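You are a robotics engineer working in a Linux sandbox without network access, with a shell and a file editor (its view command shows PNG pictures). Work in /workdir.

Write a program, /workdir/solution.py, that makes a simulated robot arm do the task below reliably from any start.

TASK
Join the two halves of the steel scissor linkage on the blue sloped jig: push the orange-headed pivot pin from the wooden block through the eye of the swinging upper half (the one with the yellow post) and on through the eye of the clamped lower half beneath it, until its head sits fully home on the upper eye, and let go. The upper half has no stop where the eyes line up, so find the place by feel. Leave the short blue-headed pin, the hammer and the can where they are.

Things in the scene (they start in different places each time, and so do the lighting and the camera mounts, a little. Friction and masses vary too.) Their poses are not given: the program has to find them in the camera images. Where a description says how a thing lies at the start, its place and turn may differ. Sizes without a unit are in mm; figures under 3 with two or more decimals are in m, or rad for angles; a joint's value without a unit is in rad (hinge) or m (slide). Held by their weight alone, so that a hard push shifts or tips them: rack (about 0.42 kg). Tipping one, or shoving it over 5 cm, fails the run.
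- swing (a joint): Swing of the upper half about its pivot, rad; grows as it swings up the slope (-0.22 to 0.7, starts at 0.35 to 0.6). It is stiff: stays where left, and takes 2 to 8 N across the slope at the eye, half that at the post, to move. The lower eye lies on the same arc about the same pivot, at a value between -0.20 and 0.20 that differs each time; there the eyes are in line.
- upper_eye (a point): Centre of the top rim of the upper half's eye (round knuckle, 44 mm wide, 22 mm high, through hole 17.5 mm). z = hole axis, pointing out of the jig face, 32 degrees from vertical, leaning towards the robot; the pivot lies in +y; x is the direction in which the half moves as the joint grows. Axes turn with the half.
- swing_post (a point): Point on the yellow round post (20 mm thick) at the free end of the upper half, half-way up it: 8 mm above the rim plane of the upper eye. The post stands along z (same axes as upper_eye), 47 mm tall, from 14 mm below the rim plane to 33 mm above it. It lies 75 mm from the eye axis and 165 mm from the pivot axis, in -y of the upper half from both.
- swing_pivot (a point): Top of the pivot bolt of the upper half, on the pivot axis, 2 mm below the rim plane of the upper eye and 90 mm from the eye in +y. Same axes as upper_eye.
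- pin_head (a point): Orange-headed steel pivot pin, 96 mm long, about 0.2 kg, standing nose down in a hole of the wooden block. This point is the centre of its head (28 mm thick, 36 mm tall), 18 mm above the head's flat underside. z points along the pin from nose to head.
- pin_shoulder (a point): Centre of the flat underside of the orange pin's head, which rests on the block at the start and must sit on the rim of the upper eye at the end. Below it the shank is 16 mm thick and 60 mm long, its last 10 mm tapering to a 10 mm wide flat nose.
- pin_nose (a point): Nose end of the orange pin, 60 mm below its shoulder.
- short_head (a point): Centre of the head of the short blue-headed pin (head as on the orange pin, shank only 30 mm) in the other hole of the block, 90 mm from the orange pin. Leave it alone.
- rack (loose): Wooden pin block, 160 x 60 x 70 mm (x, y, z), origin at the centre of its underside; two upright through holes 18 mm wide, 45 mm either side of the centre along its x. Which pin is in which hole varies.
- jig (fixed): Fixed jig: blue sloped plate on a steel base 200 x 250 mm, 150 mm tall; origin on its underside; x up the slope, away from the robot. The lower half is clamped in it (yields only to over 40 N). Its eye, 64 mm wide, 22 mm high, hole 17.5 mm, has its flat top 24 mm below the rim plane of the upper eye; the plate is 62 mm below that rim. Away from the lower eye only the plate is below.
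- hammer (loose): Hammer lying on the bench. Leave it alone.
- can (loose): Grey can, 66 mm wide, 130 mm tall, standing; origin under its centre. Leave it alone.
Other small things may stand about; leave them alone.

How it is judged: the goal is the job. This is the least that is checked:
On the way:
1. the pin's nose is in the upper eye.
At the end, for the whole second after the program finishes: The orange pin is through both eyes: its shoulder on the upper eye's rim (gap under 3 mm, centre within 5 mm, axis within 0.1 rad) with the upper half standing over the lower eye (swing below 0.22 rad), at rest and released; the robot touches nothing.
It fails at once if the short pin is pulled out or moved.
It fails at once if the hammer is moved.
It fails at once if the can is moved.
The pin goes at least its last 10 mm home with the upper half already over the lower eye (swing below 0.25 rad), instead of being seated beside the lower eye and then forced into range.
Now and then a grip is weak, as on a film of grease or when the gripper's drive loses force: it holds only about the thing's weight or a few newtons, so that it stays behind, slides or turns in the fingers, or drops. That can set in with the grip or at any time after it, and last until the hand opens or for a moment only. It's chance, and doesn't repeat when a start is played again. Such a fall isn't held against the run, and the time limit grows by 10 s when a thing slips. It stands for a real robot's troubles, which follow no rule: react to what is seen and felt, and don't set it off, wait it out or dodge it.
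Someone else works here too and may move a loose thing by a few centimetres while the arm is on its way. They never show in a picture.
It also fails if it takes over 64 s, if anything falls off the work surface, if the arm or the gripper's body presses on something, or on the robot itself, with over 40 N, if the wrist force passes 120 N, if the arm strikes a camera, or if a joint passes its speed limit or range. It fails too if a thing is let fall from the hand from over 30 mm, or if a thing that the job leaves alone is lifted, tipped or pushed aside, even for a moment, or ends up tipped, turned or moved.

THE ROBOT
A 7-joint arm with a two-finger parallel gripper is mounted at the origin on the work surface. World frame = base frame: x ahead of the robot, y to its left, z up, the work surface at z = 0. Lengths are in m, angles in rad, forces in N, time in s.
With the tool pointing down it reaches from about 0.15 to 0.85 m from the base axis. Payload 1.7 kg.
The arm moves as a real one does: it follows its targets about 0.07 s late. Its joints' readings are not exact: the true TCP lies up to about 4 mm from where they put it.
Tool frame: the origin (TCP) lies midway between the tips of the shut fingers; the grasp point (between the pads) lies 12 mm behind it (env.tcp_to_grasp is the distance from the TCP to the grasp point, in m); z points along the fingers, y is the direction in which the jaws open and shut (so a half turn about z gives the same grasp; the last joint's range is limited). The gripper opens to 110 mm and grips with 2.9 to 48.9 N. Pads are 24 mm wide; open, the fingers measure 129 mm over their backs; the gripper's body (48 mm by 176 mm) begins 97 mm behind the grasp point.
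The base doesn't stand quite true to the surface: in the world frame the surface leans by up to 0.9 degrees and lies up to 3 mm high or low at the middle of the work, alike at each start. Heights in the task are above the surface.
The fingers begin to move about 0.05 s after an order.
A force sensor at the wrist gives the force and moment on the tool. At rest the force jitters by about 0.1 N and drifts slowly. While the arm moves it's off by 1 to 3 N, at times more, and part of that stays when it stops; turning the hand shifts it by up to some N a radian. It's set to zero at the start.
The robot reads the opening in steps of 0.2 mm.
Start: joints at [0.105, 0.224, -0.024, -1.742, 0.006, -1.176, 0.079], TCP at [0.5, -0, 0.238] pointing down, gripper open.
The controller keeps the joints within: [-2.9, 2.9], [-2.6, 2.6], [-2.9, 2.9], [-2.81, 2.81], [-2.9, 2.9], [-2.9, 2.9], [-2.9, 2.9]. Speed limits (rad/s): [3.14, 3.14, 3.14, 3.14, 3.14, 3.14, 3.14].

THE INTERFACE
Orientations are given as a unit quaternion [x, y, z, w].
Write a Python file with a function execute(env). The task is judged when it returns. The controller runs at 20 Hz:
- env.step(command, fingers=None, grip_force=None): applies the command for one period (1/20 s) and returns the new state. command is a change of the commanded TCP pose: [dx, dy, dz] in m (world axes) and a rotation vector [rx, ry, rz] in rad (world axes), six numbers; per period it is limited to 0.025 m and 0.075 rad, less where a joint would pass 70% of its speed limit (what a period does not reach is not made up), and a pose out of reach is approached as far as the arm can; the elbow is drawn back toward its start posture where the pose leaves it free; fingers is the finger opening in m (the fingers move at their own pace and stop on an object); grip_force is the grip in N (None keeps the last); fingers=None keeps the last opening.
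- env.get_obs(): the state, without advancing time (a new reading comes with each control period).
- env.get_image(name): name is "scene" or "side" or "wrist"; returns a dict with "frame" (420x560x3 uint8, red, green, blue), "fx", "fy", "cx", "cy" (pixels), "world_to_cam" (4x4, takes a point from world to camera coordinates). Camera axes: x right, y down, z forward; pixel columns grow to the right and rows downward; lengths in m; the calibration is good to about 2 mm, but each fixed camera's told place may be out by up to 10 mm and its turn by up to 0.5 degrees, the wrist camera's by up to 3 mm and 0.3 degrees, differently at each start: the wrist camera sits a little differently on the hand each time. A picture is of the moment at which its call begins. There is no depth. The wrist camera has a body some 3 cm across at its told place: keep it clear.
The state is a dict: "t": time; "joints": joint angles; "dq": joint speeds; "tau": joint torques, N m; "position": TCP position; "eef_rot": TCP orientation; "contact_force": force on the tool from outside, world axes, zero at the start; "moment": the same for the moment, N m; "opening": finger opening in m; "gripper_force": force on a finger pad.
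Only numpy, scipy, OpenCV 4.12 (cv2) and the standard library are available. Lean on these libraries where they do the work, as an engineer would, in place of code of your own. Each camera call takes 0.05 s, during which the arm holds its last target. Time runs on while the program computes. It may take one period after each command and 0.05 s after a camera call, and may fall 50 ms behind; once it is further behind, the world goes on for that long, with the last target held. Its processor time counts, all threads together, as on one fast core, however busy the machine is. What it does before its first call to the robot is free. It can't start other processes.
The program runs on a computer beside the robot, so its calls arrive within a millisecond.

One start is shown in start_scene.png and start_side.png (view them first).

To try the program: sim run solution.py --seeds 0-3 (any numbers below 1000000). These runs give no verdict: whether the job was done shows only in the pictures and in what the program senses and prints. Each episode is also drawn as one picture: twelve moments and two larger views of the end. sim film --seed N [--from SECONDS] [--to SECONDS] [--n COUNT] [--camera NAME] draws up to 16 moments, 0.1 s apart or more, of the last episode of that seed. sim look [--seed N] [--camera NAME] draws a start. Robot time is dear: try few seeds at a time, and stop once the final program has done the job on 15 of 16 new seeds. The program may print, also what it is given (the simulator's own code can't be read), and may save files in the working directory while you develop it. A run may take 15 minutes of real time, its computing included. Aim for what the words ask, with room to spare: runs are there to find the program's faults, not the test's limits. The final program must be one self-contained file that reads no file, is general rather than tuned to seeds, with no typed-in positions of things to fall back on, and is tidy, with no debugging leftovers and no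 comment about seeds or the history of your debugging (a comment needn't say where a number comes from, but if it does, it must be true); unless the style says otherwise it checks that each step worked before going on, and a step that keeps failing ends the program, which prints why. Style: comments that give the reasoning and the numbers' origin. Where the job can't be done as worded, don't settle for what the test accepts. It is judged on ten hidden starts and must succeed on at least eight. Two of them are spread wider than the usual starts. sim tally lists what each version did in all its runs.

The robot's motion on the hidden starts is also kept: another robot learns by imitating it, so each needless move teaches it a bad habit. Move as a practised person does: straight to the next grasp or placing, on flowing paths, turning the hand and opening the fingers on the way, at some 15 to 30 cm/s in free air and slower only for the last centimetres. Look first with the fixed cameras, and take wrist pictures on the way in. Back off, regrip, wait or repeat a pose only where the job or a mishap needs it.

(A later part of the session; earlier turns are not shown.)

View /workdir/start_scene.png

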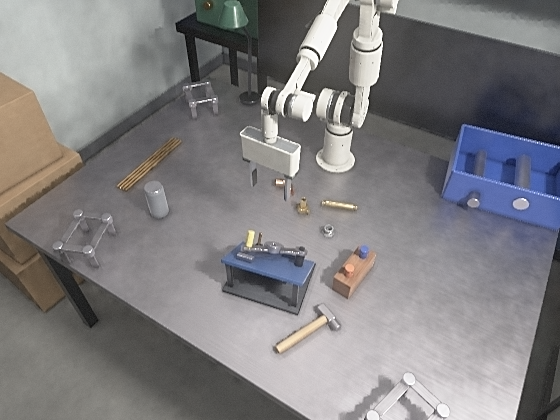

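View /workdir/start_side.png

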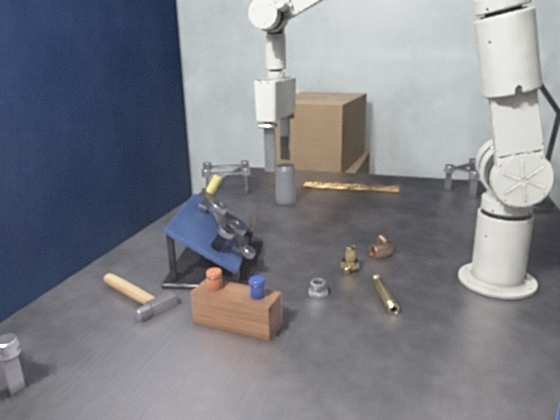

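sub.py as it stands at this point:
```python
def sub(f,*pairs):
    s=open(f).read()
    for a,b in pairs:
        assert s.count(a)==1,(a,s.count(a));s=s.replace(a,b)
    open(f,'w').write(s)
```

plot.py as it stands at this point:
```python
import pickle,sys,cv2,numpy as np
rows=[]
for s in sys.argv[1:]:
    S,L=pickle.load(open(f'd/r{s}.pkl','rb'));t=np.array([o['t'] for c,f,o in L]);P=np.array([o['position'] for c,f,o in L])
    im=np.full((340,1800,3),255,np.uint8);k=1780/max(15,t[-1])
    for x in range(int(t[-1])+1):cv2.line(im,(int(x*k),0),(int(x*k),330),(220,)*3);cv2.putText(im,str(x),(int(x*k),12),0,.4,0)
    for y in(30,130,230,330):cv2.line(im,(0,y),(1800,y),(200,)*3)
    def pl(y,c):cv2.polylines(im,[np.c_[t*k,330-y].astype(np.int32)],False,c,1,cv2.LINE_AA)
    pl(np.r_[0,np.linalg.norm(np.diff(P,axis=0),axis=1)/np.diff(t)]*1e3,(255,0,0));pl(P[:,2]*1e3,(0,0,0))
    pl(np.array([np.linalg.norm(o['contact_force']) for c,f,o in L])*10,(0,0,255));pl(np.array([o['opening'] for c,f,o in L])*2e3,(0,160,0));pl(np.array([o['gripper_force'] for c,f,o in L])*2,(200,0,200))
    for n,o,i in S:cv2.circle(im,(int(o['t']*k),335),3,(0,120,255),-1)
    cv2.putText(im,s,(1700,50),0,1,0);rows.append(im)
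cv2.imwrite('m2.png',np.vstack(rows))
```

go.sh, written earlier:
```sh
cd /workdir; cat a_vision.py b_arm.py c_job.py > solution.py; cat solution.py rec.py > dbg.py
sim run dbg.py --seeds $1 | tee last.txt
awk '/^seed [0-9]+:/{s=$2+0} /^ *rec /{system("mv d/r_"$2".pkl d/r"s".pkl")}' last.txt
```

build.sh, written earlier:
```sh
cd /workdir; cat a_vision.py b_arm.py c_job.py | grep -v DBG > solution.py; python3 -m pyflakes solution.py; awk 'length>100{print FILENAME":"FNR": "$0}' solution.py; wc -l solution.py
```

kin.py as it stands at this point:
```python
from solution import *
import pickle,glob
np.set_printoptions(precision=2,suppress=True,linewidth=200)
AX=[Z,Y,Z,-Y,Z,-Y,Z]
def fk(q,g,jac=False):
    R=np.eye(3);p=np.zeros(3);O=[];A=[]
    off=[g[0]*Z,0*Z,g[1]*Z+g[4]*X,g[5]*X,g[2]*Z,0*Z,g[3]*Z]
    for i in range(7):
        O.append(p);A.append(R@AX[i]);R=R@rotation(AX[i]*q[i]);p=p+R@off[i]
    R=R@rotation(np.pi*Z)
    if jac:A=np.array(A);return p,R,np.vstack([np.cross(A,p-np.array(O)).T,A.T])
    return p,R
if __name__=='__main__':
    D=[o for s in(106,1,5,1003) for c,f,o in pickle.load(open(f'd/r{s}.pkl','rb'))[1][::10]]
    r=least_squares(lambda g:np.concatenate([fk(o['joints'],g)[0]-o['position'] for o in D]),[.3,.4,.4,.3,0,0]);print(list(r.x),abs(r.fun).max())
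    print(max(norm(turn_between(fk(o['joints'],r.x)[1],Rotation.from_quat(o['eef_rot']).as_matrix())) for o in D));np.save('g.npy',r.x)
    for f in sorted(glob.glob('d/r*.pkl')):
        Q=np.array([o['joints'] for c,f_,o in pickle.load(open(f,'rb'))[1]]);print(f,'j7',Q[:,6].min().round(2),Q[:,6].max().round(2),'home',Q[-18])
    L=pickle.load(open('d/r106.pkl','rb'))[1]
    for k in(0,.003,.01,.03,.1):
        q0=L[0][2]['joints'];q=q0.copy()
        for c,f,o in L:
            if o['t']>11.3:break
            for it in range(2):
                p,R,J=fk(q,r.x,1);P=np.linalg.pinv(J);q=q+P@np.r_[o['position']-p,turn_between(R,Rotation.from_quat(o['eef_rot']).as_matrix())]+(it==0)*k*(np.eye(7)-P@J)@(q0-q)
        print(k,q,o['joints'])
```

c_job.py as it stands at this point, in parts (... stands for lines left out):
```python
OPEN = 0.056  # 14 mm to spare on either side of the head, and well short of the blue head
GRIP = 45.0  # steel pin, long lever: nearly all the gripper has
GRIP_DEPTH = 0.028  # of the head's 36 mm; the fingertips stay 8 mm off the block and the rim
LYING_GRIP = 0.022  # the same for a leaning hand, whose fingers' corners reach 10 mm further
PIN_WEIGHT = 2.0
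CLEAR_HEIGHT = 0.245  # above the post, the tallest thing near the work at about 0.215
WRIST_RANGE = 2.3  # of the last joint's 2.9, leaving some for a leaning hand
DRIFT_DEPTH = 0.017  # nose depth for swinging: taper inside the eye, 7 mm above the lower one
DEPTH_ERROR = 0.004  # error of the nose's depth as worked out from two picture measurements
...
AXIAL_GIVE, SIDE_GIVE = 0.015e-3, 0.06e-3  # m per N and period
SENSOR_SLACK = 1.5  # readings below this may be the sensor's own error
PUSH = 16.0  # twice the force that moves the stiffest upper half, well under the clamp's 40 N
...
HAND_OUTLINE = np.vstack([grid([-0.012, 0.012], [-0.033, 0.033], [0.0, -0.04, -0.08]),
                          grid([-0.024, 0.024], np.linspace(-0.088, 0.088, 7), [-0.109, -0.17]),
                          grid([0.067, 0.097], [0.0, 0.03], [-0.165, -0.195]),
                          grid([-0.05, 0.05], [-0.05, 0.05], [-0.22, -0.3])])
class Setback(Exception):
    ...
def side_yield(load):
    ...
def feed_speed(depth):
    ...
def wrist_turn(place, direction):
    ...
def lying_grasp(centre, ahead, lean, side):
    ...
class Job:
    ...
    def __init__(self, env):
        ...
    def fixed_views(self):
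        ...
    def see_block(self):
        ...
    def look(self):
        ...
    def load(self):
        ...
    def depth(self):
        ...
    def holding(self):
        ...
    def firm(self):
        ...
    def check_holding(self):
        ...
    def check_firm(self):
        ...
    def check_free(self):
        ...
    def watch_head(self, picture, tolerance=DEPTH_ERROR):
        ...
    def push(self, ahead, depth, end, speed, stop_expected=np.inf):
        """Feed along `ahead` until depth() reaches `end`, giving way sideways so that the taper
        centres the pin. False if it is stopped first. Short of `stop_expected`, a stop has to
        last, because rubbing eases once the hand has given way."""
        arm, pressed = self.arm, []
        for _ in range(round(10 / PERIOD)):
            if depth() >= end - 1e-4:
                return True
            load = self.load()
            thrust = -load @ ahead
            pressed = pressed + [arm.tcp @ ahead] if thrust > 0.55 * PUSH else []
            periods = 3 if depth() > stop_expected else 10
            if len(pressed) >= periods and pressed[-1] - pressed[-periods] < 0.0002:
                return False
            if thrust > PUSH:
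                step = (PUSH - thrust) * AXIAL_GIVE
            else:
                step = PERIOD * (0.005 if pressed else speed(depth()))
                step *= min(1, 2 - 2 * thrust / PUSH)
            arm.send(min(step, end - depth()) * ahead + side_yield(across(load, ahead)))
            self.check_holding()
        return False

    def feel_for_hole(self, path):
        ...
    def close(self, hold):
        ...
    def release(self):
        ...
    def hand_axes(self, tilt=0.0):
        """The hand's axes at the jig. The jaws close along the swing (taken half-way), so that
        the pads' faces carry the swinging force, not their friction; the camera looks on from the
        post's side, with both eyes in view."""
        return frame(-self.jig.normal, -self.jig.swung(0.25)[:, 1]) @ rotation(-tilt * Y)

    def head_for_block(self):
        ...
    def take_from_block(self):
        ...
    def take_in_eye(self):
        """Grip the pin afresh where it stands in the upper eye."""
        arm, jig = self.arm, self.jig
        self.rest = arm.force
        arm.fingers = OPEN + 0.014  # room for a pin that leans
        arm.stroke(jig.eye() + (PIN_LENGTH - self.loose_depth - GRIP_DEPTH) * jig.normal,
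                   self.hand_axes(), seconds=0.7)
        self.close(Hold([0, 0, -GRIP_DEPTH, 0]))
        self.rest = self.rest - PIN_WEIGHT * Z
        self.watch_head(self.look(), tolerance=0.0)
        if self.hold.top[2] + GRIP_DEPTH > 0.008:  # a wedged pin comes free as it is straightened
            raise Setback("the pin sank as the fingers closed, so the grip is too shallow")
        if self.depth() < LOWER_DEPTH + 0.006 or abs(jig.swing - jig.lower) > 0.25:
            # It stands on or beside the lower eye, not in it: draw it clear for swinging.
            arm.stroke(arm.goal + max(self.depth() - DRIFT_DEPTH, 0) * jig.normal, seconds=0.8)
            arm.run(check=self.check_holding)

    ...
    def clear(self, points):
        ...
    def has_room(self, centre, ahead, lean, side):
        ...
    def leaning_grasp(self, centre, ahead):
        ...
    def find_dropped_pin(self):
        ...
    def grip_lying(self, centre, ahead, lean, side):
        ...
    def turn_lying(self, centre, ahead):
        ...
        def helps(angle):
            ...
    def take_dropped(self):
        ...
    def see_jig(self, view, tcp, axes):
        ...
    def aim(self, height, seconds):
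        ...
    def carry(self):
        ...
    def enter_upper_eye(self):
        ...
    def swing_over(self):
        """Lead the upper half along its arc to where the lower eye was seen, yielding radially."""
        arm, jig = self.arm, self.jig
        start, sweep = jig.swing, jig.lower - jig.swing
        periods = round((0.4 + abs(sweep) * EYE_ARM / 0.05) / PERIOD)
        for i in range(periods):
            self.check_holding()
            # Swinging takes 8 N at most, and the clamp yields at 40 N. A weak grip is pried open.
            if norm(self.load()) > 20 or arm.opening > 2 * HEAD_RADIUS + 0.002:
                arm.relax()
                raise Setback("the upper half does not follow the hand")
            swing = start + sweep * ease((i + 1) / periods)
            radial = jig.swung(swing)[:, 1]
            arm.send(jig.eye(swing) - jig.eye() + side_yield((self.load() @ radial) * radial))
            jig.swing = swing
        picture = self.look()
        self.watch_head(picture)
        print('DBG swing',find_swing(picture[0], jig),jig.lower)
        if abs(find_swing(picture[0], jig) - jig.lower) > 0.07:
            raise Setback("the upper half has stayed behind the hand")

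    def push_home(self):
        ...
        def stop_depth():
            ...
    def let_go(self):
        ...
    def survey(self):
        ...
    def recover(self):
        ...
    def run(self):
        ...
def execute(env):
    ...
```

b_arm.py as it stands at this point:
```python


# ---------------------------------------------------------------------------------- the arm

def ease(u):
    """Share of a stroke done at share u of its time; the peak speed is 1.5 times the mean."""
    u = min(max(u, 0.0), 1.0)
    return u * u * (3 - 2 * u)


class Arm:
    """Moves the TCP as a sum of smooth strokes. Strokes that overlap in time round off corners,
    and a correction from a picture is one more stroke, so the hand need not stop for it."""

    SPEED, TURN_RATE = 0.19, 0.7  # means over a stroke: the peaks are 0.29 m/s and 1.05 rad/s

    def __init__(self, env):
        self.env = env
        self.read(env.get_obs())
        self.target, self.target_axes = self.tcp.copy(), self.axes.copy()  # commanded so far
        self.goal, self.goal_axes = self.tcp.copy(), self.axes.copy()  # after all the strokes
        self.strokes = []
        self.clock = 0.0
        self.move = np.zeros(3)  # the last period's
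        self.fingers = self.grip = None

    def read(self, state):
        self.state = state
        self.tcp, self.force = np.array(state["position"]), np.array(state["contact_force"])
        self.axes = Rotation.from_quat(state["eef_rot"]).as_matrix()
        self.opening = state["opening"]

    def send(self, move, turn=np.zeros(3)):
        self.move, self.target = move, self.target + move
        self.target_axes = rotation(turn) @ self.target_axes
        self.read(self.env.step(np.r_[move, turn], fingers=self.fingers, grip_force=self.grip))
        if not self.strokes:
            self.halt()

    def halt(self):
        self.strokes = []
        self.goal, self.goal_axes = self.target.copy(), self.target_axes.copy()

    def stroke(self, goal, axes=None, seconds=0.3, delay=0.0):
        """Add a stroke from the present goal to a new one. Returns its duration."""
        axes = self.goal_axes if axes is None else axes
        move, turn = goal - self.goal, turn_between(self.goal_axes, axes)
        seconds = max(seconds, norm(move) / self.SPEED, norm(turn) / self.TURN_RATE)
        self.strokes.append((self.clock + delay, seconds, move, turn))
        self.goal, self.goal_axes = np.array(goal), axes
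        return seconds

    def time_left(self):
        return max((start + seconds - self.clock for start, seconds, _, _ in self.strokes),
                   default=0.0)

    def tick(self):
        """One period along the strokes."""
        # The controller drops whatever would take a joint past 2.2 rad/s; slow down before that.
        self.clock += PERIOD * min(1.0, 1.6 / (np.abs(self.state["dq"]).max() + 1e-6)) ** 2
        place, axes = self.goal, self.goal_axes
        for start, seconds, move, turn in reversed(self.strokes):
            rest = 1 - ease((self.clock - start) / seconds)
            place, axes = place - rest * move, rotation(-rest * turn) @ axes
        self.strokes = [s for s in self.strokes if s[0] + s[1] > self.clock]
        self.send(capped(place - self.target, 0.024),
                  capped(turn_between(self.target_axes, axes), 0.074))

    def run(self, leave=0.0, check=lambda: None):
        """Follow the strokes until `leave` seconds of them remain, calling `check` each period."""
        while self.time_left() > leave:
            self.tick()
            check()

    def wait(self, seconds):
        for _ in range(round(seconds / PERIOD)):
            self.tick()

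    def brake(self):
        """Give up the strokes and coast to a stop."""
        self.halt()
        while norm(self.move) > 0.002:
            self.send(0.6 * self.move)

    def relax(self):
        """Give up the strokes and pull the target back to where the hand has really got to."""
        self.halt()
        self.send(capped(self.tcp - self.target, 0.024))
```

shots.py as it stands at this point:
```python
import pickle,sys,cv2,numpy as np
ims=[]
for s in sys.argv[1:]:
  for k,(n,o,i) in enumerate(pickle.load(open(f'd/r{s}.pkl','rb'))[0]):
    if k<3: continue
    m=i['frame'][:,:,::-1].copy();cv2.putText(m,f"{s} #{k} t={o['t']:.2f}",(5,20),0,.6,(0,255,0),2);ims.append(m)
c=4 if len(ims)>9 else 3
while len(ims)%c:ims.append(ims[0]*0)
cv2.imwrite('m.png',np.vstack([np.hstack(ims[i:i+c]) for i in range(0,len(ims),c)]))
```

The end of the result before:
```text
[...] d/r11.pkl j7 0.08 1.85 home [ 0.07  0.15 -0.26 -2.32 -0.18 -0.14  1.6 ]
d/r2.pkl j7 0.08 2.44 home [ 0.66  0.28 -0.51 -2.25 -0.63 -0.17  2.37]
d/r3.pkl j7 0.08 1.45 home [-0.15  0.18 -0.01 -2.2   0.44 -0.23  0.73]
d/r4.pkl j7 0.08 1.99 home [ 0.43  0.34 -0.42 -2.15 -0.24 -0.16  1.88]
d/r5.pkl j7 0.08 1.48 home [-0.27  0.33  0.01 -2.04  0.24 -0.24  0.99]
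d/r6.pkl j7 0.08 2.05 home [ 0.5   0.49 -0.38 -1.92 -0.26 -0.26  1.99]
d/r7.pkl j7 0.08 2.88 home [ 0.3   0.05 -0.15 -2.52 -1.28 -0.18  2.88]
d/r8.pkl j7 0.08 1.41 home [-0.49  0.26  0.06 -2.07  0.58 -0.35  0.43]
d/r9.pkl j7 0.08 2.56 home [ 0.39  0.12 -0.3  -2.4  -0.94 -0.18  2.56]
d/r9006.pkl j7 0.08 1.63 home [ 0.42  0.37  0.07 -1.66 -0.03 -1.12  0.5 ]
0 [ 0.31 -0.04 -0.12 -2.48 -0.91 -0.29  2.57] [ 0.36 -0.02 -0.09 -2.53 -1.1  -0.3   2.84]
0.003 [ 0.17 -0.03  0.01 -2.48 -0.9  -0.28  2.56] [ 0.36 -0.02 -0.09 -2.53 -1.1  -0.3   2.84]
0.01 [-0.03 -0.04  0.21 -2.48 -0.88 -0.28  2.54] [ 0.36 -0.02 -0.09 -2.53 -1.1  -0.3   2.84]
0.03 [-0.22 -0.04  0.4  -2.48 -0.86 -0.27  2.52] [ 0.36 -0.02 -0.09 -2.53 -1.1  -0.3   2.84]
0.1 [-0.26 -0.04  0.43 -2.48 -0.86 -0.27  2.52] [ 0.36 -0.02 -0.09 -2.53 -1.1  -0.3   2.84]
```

```bash
cd /workdir; sed -i 's/    off=\[g\[0\].*/    off=g.reshape(7,3)/; s/\[.3,.4,.4,.3,0,0\]);print(list(r.x)/np.zeros(21));print(r.x.reshape(7,3)*1e3/; s/np.concatenate(\[fk/np.concatenate([g*1e-4]+[fk/; s/for f in sorted(glob.glob(.d.r..pkl.)):/for f in []:/' kin.py; python3 kin.py
```

```text
[[  0.    35.35 254.78]
 [ -0.    35.35 243.21]
 [  0.   -34.64 243.21]
 [ -0.   -34.64 212.5 ]
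 [ -0.   -21.85 212.5 ]
 [  0.   -21.85 163.69]
 [ -0.     0.   163.69]] 2.5477999853921032e-05
5.08897087929806e-16
0 [ 0.48 -0.01 -0.2  -2.51 -1.09 -0.31  2.83] [ 0.36 -0.02 -0.09 -2.53 -1.1  -0.3   2.84]
0.003 [ 0.34 -0.03 -0.06 -2.53 -1.08 -0.3   2.82] [ 0.36 -0.02 -0.09 -2.53 -1.1  -0.3   2.84]
0.01 [ 0.1  -0.07  0.17 -2.57 -1.06 -0.29  2.8 ] [ 0.36 -0.02 -0.09 -2.53 -1.1  -0.3   2.84]
0.03 [-0.29 -0.13  0.58 -2.62 -0.95 -0.25  2.74] [ 0.36 -0.02 -0.09 -2.53 -1.1  -0.3   2.84]
0.1 [-1.04 -0.45  1.35 -2.58  0.54 -0.22  1.44] [ 0.36 -0.02 -0.09 -2.53 -1.1  -0.3   2.84]
```

```bash
cd /workdir; cat > sweep.py <<'E'
from kin import *
import sys
g=np.load('g.npy');q0=np.array([0.105,0.224,-0.024,-1.742,0.006,-1.176,0.079])
class Env:
    def __init__(s):s.q=q0.copy();s.p,s.R=fk(q0,g);s.dq=q0*0;s.Q=[];s.err=0
    def get_obs(s):
        p,R=fk(s.q,g);return dict(position=p,eef_rot=Rotation.from_matrix(R).as_quat(),contact_force=np.zeros(3),opening=.0272,dq=s.dq,joints=s.q,gripper_force=45,t=0)
    def step(s,c,**k):
        s.p=s.p+c[:3];s.R=rotation(c[3:])@s.R;q=s.q
        for it in range(2):
            p,R,J=fk(q,g,1);P=J.T@np.linalg.inv(J@J.T+1e-5*np.eye(6));q=q+P@np.r_[s.p-p,turn_between(R,s.R)]+(it==0)*.003*(np.eye(7)-P@J)@(q0-q)
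        s.dq=(q-s.q)*20;s.q=q;s.Q.append(q);return s.get_obs()
def trial(x,y,yaw,sw,lo,px,py,tilt=0):
    e=Env();J=Job(e);a=J.arm;J.jig=Jig([x,y,.131,yaw,0,0,sw,lo]);J.head=np.array([px,py,.103]);J.hold=Hold([0,0,-.028,0] if not tilt else [-.013*np.sign(tilt),0,-.018,tilt])
    J.head_for_block();a.run();a.stroke(J.head-.028*Z);a.run();a.stroke(a.goal+.14*Z,seconds=1.1);a.run(.55);J.aim(.048,.9);a.run(.3);J.aim(.005,1);a.run();n=len(e.Q)
    J.push(-J.jig.normal,J.depth,.017,feed_speed);J.look=lambda:1/0
    try:J.swing_over()
    except ZeroDivisionError:pass
    m=len(e.Q);mis=np.arcsin(a.axes[:,1]@J.jig.swung(lo)[:,1]);J.push(-J.jig.normal,J.depth,.06,feed_speed);k=len(e.Q);a.stroke(a.goal+.065*J.jig.normal,seconds=.65);a.run()
    Q=np.array(e.Q);V=abs(np.diff(Q,axis=0))*20
    return np.array([Q[n,6],Q[m,6],Q[:,6].max(),Q[:,6].min(),Q[k,4],Q[k,5],Q[:,3].min(),V[n:k].max(),V.max(),mis])
if __name__=='__main__':
    print('x y yaw | j7 entry, swung, max, min, j5, j6, j4, vpush, vmax, misalign')
    for x in(.42,.48,.58,.74):
      for y in(-.18,-.05,.06,.17):
        for yaw in(-.45,-.25,-.1,.1,.45):
            r=trial(x,y,yaw,.55,-.19,.45,.35);j=Jig([x,y,.13,yaw,0,0,.25,0]);print(x,y,yaw,round(wrist_turn(j.eye(),j.axes[:,0]),2),r,'<<<' if r[2]>2.7 or r[7]>1 else '')
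E
python3 sweep.py
```

```text
x y yaw | j7 entry, swung, max, min, j5, j6, j4, vpush, vmax, misalign
0.42 -0.18 -0.45 0.14 [ 1.49  1.37  1.87  0.08  0.57 -0.19 -2.4   0.67  3.23 -0.44] 
0.42 -0.18 -0.25 0.32 [ 0.62  0.26  1.6  -0.02  0.99 -0.41 -2.25  0.24  1.22 -0.44] 
0.42 -0.18 -0.1 0.46 [ 0.25 -0.07  1.5  -0.23  1.05 -0.55 -2.17  0.22  1.13 -0.44] 
0.42 -0.18 0.1 0.63 [-0.05 -0.32  1.4  -0.4   1.02 -0.7  -2.12  0.2   1.05 -0.44] 
0.42 -0.18 0.45 0.94 [-0.37 -0.56  1.24 -0.6   0.92 -0.9  -2.03  0.16  1.   -0.44] 
0.42 -0.05 -0.45 -0.12 [ 2.31  2.47  2.85  0.08 -1.26 -0.16 -2.67  0.57  1.83 -0.44] <<<
0.42 -0.05 -0.25 0.07 [ 1.8   1.78  1.88  0.08 -0.4  -0.08 -2.56  0.16  1.18 -0.44] 
0.42 -0.05 -0.1 0.21 [ 1.34  1.14  1.61  0.08  0.72 -0.24 -2.43  0.87  3.2  -0.44] 
0.42 -0.05 0.1 0.39 [ 0.64  0.18  1.4  -0.12  0.99 -0.45 -2.29  0.27  1.22 -0.44] 
0.42 -0.05 0.45 0.7 [-0.08 -0.37  1.24 -0.46  0.97 -0.71 -2.14  0.21  0.95 -0.44] 
0.42 0.06 -0.45 -0.38 [ 2.74  2.97  3.18  0.08 -1.15 -0.43 -2.67  0.28  1.26 -0.44] <<<
0.42 0.06 -0.25 -0.18 [ 2.36  2.54  2.92  0.08 -1.23 -0.2  -2.7   0.49  1.65 -0.44] <<<
0.42 0.06 -0.1 -0.03 [ 2.    2.07  2.35  0.08 -0.83 -0.07 -2.69  0.59  1.55 -0.44] 
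0.42 0.06 0.1 0.16 [ 1.41  1.27  1.53  0.08  0.38 -0.16 -2.48  0.51  1.68 -0.44] 
0.42 0.06 0.45 0.47 [ 0.36 -0.01  1.24 -0.2   0.95 -0.5  -2.26  0.26  0.92 -0.44] 
0.42 0.17 -0.45 -0.66 [ 3.03  3.27  3.4   0.08 -1.   -0.64 -2.55  0.2   1.6  -0.44] <<<
0.42 0.17 -0.25 -0.44 [ 2.76  3.02  3.23  0.08 -1.15 -0.46 -2.61  0.26  1.49 -0.44] <<<
0.42 0.17 -0.1 -0.29 [ 2.5   2.75  3.08  0.08 -1.25 -0.3  -2.64  0.4   1.4  -0.44] <<<
0.42 0.17 0.1 -0.09 [ 2.03  2.19  2.8   0.08 -1.23 -0.08 -2.67  1.16  2.72 -0.44] <<<
0.42 0.17 0.45 0.24 [ 0.95  0.63  1.24  0.08  0.74 -0.27 -2.36  0.27  1.05 -0.44] 
0.48 -0.18 -0.45 0.08 [ 1.33  1.2   1.8   0.08  0.41 -0.16 -2.28  0.24  1.26 -0.44] 
0.48 -0.18 -0.25 0.26 [ 0.68  0.39  1.57  0.08  0.87 -0.34 -2.18  0.19  1.18 -0.44] 
0.48 -0.18 -0.1 0.4 [ 0.36  0.08  1.5  -0.05  0.96 -0.48 -2.11  0.2   1.13 -0.44] 
0.48 -0.18 0.1 0.58 [ 0.07 -0.18  1.4  -0.25  0.97 -0.63 -2.04  0.19  1.05 -0.44] 
0.48 -0.18 0.45 0.89 [-0.26 -0.44  1.24 -0.47  0.88 -0.86 -1.97  0.15  0.92 -0.44] 
0.48 -0.05 -0.45 -0.16 [ 2.26  2.55  2.95  0.08 -1.33 -0.15 -2.51  0.48  1.61 -0.44] <<<
0.48 -0.05 -0.25 0.03 [ 1.67  1.75  1.83  0.08 -0.14 -0.09 -2.41  0.23  1.18 -0.44] 
0.48 -0.05 -0.1 0.18 [ 1.12  0.85  1.54  0.08  0.67 -0.23 -2.31  0.3   1.35 -0.44] 
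0.48 -0.05 0.1 0.36 [ 0.52  0.19  1.4   0.01  0.92 -0.41 -2.2   0.23  1.05 -0.44] 
0.48 -0.05 0.45 0.67 [-0.03 -0.27  1.24 -0.34  0.93 -0.68 -2.04  0.19  0.92 -0.44] 
0.48 0.06 -0.45 -0.39 [ 2.68  2.96  3.16  0.08 -1.2  -0.38 -2.52  0.24  1.26 -0.44] <<<
0.48 0.06 -0.25 -0.19 [ 2.3   2.59  2.98  0.08 -1.33 -0.19 -2.53  0.47  1.58 -0.44] <<<
0.48 0.06 -0.1 -0.04 [ 1.89  2.09  2.62  0.08 -1.14 -0.06 -2.5   0.91  2.23 -0.44] 
0.48 0.06 0.1 0.15 [ 1.22  1.    1.44  0.08  0.53 -0.19 -2.34  0.28  1.17 -0.44] 
0.48 0.06 0.45 0.47 [ 0.31  0.01  1.24 -0.11  0.91 -0.49 -2.16  0.23  0.92 -0.44] 
0.48 0.17 -0.45 -0.63 [ 2.93  3.19  3.3   0.08 -1.03 -0.56 -2.42  0.2   1.44 -0.44] <<<
0.48 0.17 -0.25 -0.42 [ 2.67  2.96  3.15  0.08 -1.18 -0.39 -2.47  0.23  1.37 -0.44] <<<
0.48 0.17 -0.1 -0.26 [ 2.4   2.72  3.02  0.08 -1.28 -0.25 -2.48  0.34  1.2  -0.44] <<<
0.48 0.17 0.1 -0.07 [ 1.89  2.13  2.49  0.08 -0.99 -0.07 -2.45  0.45  1.39 -0.44] 
0.48 0.17 0.45 0.27 [ 0.79  0.49  1.24  0.08  0.72 -0.29 -2.23  0.23  0.92 -0.44] 
0.58 -0.18 -0.45 -0.0 [ 1.35  1.26  1.7   0.08  0.3  -0.2  -2.1   0.14  1.26 -0.44] 
0.58 -0.18 -0.25 0.19 [ 0.85  0.65  1.56  0.08  0.63 -0.3  -2.03  0.14  1.18 -0.44] 
0.58 -0.18 -0.1 0.33 [ 0.55  0.33  1.5   0.08  0.76 -0.41 -1.97  0.17  1.13 -0.44] 
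0.58 -0.18 0.1 0.51 [ 0.26  0.05  1.4   0.01  0.82 -0.57 -1.92  0.17  1.05 -0.44] 
0.58 -0.18 0.45 0.83 [-0.08 -0.24  1.24 -0.26  0.78 -0.81 -1.86  0.13  0.92 -0.44] 
0.58 -0.05 -0.45 -0.21 [ 2.04  2.13  2.14  0.08 -0.24 -0.14 -2.21  0.21  1.26 -0.44] 
0.58 -0.05 -0.25 -0.01 [ 1.47  1.42  1.64  0.08  0.17 -0.16 -2.17  0.14  1.18 -0.44] 
0.58 -0.05 -0.1 0.13 [ 1.05  0.87  1.5   0.08  0.49 -0.23 -2.12  0.13  1.13 -0.44] 
0.58 -0.05 0.1 0.32 [ 0.6   0.36  1.4   0.08  0.74 -0.38 -2.04  0.18  1.05 -0.44] 
0.58 -0.05 0.45 0.64 [ 0.11 -0.09  1.24 -0.13  0.8  -0.64 -1.87  0.16  0.92 -0.44] 
0.58 0.06 -0.45 -0.4 [ 2.46  2.69  2.69  0.08 -0.65 -0.23 -2.23  0.23  1.26 -0.44] 
0.58 0.06 -0.25 -0.2 [ 2.04  2.18  2.18  0.08 -0.33 -0.14 -2.22  0.2   1.18 -0.44] 
0.58 0.06 -0.1 -0.05 [ 1.63  1.63  1.68  0.08  0.   -0.14 -2.19  0.14  1.13 -0.44] 
0.58 0.06 0.1 0.14 [ 1.06  0.88  1.4   0.08  0.45 -0.23 -2.13  0.14  1.05 -0.44] 
0.58 0.06 0.45 0.47 [ 0.37  0.14  1.24  0.08  0.76 -0.48 -1.97  0.18  0.92 -0.44] 
0.58 0.17 -0.45 -0.6 [ 2.7   2.91  2.91  0.08 -0.7  -0.39 -2.16  0.19  1.26 -0.44] <<<
0.58 0.17 -0.25 -0.39 [ 2.41  2.62  2.62  0.08 -0.6  -0.23 -2.19  0.21  1.18 -0.44] 
0.58 0.17 -0.1 -0.24 [ 2.11  2.25  2.25  0.08 -0.38 -0.16 -2.19  0.19  1.13 -0.44] 
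0.58 0.17 0.1 -0.04 [ 1.59  1.57  1.62  0.08  0.01 -0.16 -2.15  0.14  1.05 -0.44] 
0.58 0.17 0.45 0.29 [ 0.73  0.51  1.24  0.08  0.58 -0.34 -2.03  0.18  0.92 -0.44] 
0.74 -0.18 -0.45 -0.09 [ 1.45  1.38  1.66  0.08  0.24 -0.33 -1.8   0.16  1.26 -0.44] 
0.74 -0.18 -0.25 0.1 [ 1.08  0.97  1.56  0.08  0.38 -0.38 -1.8   0.16  1.18 -0.44] 
0.74 -0.18 -0.1 0.24 [ 0.83  0.7   1.5   0.08  0.48 -0.45 -1.8   0.15  1.13 -0.44] 
0.74 -0.18 0.1 0.43 [ 0.56  0.41  1.4   0.08  0.55 -0.58 -1.8   0.14  1.05 -0.44] 
0.74 -0.18 0.45 0.76 [ 0.21  0.08  1.24  0.08  0.55 -0.83 -1.81  0.11  0.92 -0.44] 
0.74 -0.05 -0.45 -0.26 [ 1.81  1.79  1.84  0.08  0.07 -0.31 -1.81  0.15  1.26 -0.44] 
0.74 -0.05 -0.25 -0.06 [ 1.43  1.36  1.56  0.08  0.21 -0.31 -1.8   0.15  1.18 -0.44] 
0.74 -0.05 -0.1 0.08 [ 1.14  1.04  1.5   0.08  0.33 -0.35 -1.8   0.15  1.13 -0.44] 
0.74 -0.05 0.1 0.27 [ 0.8   0.66  1.4   0.08  0.46 -0.44 -1.8   0.14  1.05 -0.44] 
0.74 -0.05 0.45 0.6 [ 0.36  0.22  1.24  0.08  0.55 -0.67 -1.81  0.12  0.92 -0.44] 
0.74 0.06 -0.45 -0.41 [ 2.1   2.12  2.12  0.08 -0.07 -0.35 -1.81  0.14  1.26 -0.44] 
0.74 0.06 -0.25 -0.21 [ 1.75  1.72  1.77  0.08  0.06 -0.3  -1.82  0.15  1.18 -0.44] 
0.74 0.06 -0.1 -0.06 [ 1.46  1.4   1.5   0.08  0.17 -0.3  -1.8   0.15  1.13 -0.44] 
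0.74 0.06 0.1 0.13 [ 1.08  0.97  1.4   0.08  0.33 -0.36 -1.8   0.15  1.05 -0.44] 
0.74 0.06 0.45 0.46 [ 0.55  0.4   1.24  0.08  0.49 -0.56 -1.81  0.13  0.92 -0.44] 
0.74 0.17 -0.45 -0.57 [ 2.32  2.37  2.37  0.08 -0.17 -0.44 -1.8   0.14  1.26 -0.44] 
0.74 0.17 -0.25 -0.36 [ 2.02  2.04  2.04  0.08 -0.07 -0.35 -1.8   0.15  1.18 -0.44] 
0.74 0.17 -0.1 -0.21 [ 1.76  1.74  1.78  0.08  0.02 -0.32 -1.8   0.15  1.13 -0.44] 
0.74 0.17 0.1 -0.01 [ 1.39  1.32  1.4   0.08  0.17 -0.33 -1.8   0.16  1.05 -0.44] 
0.74 0.17 0.45 0.33 [ 0.79  0.66  1.24  0.08  0.38 -0.47 -1.81  0.14  0.92 -0.44]
```

```bash
cd /workdir; cat solution.py > probe.py; cat >> probe.py <<'E'

def _sw(self):
    a=self.arm;d=self.jig.swung(self.jig.swing)[:,1];out=[]
    for i in range(45):
        a.send(.00025*d);out.append(round(float(-self.load()@d),1))
        if out[-1]>22:break
    print(out);raise Failure('probe')
Job.swing_over=_sw
E
sim run probe.py --seeds 2-4 | grep -v drawn
```

```text
seed 2: ran (11.65 s)
  peaks (forces smoothed over 0.04 s; joint_speed as a share of its limit): {'wrist_N': 7.02, 'joint_speed': 0.33}
  printed:
    [-0.0, -0.1, -0.1, -0.1, -0.0, -0.1, 0.4, 0.6, 0.6, 1.1, 1.6, 1.9, 2.3, 2.8, 3.2, 3.6, 4.1, 4.5, 5.3, 5.6, 6.3, 6.3, 6.6, 7.1, 7.2, 6.6, 7.2, 6.9, 7.3, 7.1, 7.3, 7.0, 7.1, 7.0, 6.7, 7.1, 7.0, 7.1, 7.0, 6.7, 6.6, 6.9, 7.2, 7.1, 6.8]
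    Stopped: probe.
seed 3: ran (12.25 s)
  peaks (forces smoothed over 0.04 s; joint_speed as a share of its limit): {'wrist_N': 7.77, 'joint_speed': 0.36}
  printed:
    [-0.1, -0.1, -0.0, 0.1, 0.2, 0.6, 0.3, 0.8, 1.3, 1.4, 1.7, 2.1, 2.3, 2.8, 3.4, 4.0, 4.2, 4.6, 5.0, 5.3, 5.7, 5.8, 6.2, 5.8, 6.2, 5.5, 5.9, 5.6, 6.1, 6.0, 6.3, 6.4, 6.2, 6.0, 6.1, 6.1, 6.0, 6.2, 6.0, 6.1, 6.2, 6.2, 6.2, 6.1, 6.2]
    Stopped: probe.
seed 4: ran (11.65 s)
  peaks (forces smoothed over 0.04 s; joint_speed as a share of its limit): {'wrist_N': 6.51, 'joint_speed': 0.36}
  printed:
    [0.1, 0.4, 0.1, -0.1, 0.4, 0.5, 0.6, 0.8, 1.0, 1.5, 1.8, 2.1, 2.4, 3.0, 3.4, 3.9, 4.5, 5.1, 5.5, 6.3, 6.5, 6.6, 7.1, 7.0, 7.0, 6.5, 7.1, 6.9, 7.3, 6.9, 7.5, 7.0, 7.0, 7.4, 7.4, 7.3, 7.6, 7.3, 7.0, 6.6, 6.9, 6.7, 6.7, 7.1, 6.5]
    Stopped: probe.
3 run
```

```bash
cd /workdir; python3 - <<'E'
from sub import sub
sub('c_job.py',
('''        the pads' faces carry the swinging force, not their friction; the camera looks on from the
        post's side, with both eyes in view."""
        return frame(-self.jig.normal, -self.jig.swung(0.25)[:, 1]) @ rotation(-tilt * Y)
''','''        the pads' faces carry the swinging force: their friction was measured to hold only 6 to
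        7 N at the nose. The camera looks on from the post's side, with both eyes in view."""
        jig = self.jig
        # At a near jig that faces right of the arm's line, the last joint would pass 2.7 rad by
        # the end of the swing. This much roll, found on a model of the arm, keeps it near that.
        skew = -wrist_turn(jig.eye(0.25), jig.axes[:, 0])
        roll = (np.interp(skew, [0.17, 0.67], [0.0, 0.6])
                * np.interp(norm(jig.pivot[:2]), [0.52, 0.66], [1.0, 0.0]))
        return frame(-jig.normal, -jig.swung(0.25 + roll)[:, 1]) @ rotation(-tilt * Y)
'''),
('''            arm.send(min(step, end - depth()) * ahead + side_yield(across(load, ahead)))
''','''            move = min(step, end - depth()) * ahead + side_yield(across(load, ahead))
            # Going deep can straighten the wrist and wind the last joint up to its limit. The pin
            # is round, so the hand may roll back about it instead.
            wound = arm.state["joints"][6] - WRIST_RANGE if self.in_eye else 0.0
            turn = -np.clip(0.12 * wound, 0.0, 0.05) * ahead
            arm.send(move - np.cross(turn, arm.target_axes @ self.hold.nose), turn)
'''),
('''to where the lower eye was seen, yielding radially."""''','''to where the lower eye was seen. The hand gives way
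        across the jaws, the direction in which a load would turn the pin in the fingers."""'''),
('''            radial = jig.swung(swing)[:, 1]
            arm.send(jig.eye(swing) - jig.eye() + side_yield((self.load() @ radial) * radial))''','''            arm.send(jig.eye(swing) - jig.eye() + side_yield((self.load() @ weak) * weak))'''),
('''        for i in range(periods):
            self.check_holding()''','''        weak = np.cross(arm.target_axes[:, 1], jig.normal)
        for i in range(periods):
            self.check_holding()'''),
("norm(self.load()) > 20 or","norm(self.load()) > 24 or"),
('''                   self.hand_axes(), seconds=0.7)''','''                   frame(-jig.normal, arm.goal_axes[:, 0]), seconds=0.7)'''))
sub('b_arm.py',(" Returns its duration.",""),("        return seconds\n",""))
E
sh build.sh; sed -i 's/for x in(.42,.48,.58,.74)/for x in(.42,.48,.53,.58)/; s/r\[2\]>2.7 or/r[2]>2.6 or/' sweep.py; python3 sweep.py | grep '<<<'; sh go.sh 106 | grep -v -e 'DBG top' -e 'DBG jig'; sh go.sh 7 | grep -v -e 'DBG top' -e 'DBG jig'; sh build.sh; python3 plot.py 106 7; python3 -c "
import pickle,numpy as np
for s in(106,7):print(max(o['joints'][6] for c,f,o in pickle.load(open(f'd/r{s}.pkl','rb'))[1]))"; python3 shots.py 106
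```

View /workdir/m2.png

View /workdir/m.png

```text
1196 solution.py
0.42 -0.05 -0.45 -0.12 [ 2.31  2.47  2.85  0.08 -1.26 -0.16 -2.67  0.57  1.83 -0.44] <<<
0.42 0.06 -0.45 -0.38 [ 2.48  2.71  2.92  0.08 -1.15 -0.43 -2.67  0.28  1.17 -0.7 ] <<<
0.42 0.06 -0.25 -0.18 [ 2.35  2.53  2.91  0.08 -1.23 -0.2  -2.7   0.49  1.65 -0.45] <<<
0.42 0.17 -0.45 -0.66 [ 2.44  2.69  2.81  0.08 -1.   -0.64 -2.56  0.2   1.28 -1.02] <<<
0.42 0.17 -0.25 -0.44 [ 2.43  2.69  2.9   0.08 -1.15 -0.46 -2.61  0.26  1.24 -0.77] <<<
0.42 0.17 -0.1 -0.29 [ 2.36  2.61  2.94  0.08 -1.25 -0.3  -2.64  0.4   1.4  -0.58] <<<
0.42 0.17 0.1 -0.09 [ 2.03  2.19  2.8   0.08 -1.23 -0.08 -2.67  1.16  2.72 -0.44] <<<
0.48 -0.05 -0.45 -0.16 [ 2.26  2.55  2.95  0.08 -1.33 -0.15 -2.51  0.48  1.61 -0.44] <<<
0.48 0.06 -0.45 -0.39 [ 2.41  2.69  2.9   0.08 -1.2  -0.39 -2.52  0.25  1.17 -0.71] <<<
0.48 0.06 -0.25 -0.19 [ 2.27  2.57  2.96  0.08 -1.33 -0.19 -2.53  0.47  1.58 -0.46] <<<
0.48 0.06 -0.1 -0.04 [ 1.89  2.09  2.62  0.08 -1.14 -0.06 -2.5   0.91  2.23 -0.44] <<<
0.48 0.17 -0.45 -0.63 [ 2.38  2.64  2.75  0.08 -1.04 -0.56 -2.43  0.2   1.22 -0.99] <<<
0.48 0.17 -0.25 -0.42 [ 2.37  2.66  2.86  0.08 -1.18 -0.39 -2.47  0.23  1.15 -0.74] <<<
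0.48 0.17 -0.1 -0.26 [ 2.29  2.6   2.91  0.08 -1.28 -0.25 -2.48  0.34  1.2  -0.55] <<<
0.53 0.06 -0.45 -0.4 [ 2.34  2.65  2.81  0.08 -1.11 -0.32 -2.39  0.26  1.18 -0.69] <<<
0.53 0.06 -0.25 -0.19 [ 2.16  2.48  2.63  0.08 -0.94 -0.11 -2.38  0.31  1.17 -0.47] <<<
0.53 0.17 -0.45 -0.61 [ 2.44  2.7   2.78  0.08 -0.97 -0.49 -2.31  0.21  1.19 -0.83] <<<
0.53 0.17 -0.25 -0.4 [ 2.35  2.65  2.79  0.08 -1.06 -0.31 -2.34  0.25  1.12 -0.65] <<<
0.53 0.17 -0.1 -0.25 [ 2.2   2.51  2.63  0.08 -0.93 -0.16 -2.33  0.29  1.1  -0.51] <<<
0.58 0.17 -0.45 -0.6 [ 2.51  2.72  2.74  0.08 -0.75 -0.41 -2.17  0.19  1.19 -0.64] <<<
seed 106: ran (14.9 s)
  peaks (forces smoothed over 0.04 s; joint_speed as a share of its limit): {'wrist_N': 23.5, 'joint_speed': 0.41}
  printed:
    DBG lift hold [ -0.   -0.2 -29.3 -10.6]
    DBG hold [ -0.   -0.2 -29.3 -10.6] [-1.1 -0.2 66.7] True
    DBG hold [ -0.6  -0.2 -28.4  -5.4] [-1.1 -0.2 67.6] False
    DBG slid -1.3244707799826827 False
    DBG slid -0.9207727598774788 False
    DBG swing -0.17999999999999994 -0.195763537322033
    DBG stop 60.001377404278465 [-4.9 -0.8 22.4]
    DBG slid 0.6608956144538677 False
    DBG proud 7.755977521022694
    DBG in eye 0.6532598987031858
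    DBG end -0.18599999999999994 -0.195763537322033 0.05800000000000001
    The pin is home through both eyes.
    rec 90279
seed 106 drawn, picture: /workdir/pics/film_59_106.png
1 run
seed 7: ran (13.9 s)
  peaks (forces smoothed over 0.04 s; joint_speed as a share of its limit): {'wrist_N': 23.27, 'joint_speed': 0.49}
  printed:
    DBG lift hold [ -0.9  -0.3 -26.4 -20.1]
    DBG hold [ -0.2  -0.1 -28.6  -6.5] [-0.9 -0.1 67.4] False
    DBG hold [ -0.6  -0.1 -28.  -10. ] [-1.6 -0.1 68. ] False
    DBG slid 0.6589492051506721 False
    DBG slid 0.6154330450017352 False
    DBG swing -0.17399999999999993 -0.1839809360131118
    DBG stop 59.69725276473635 [-3.3 -0.3 21.2]
    DBG slid 1.3567768191318383 False
    DBG proud 9.477812321682228
    DBG in eye 0.7060527804766088
    DBG end -0.17399999999999993 -0.1839809360131118 0.058999999999999976
    The pin is home through both eyes.
    rec 20674
seed 7 drawn, picture: /workdir/pics/film_60_7.png
1 run
1196 solution.py
2.5654183649092097
2.4716194704072914
```

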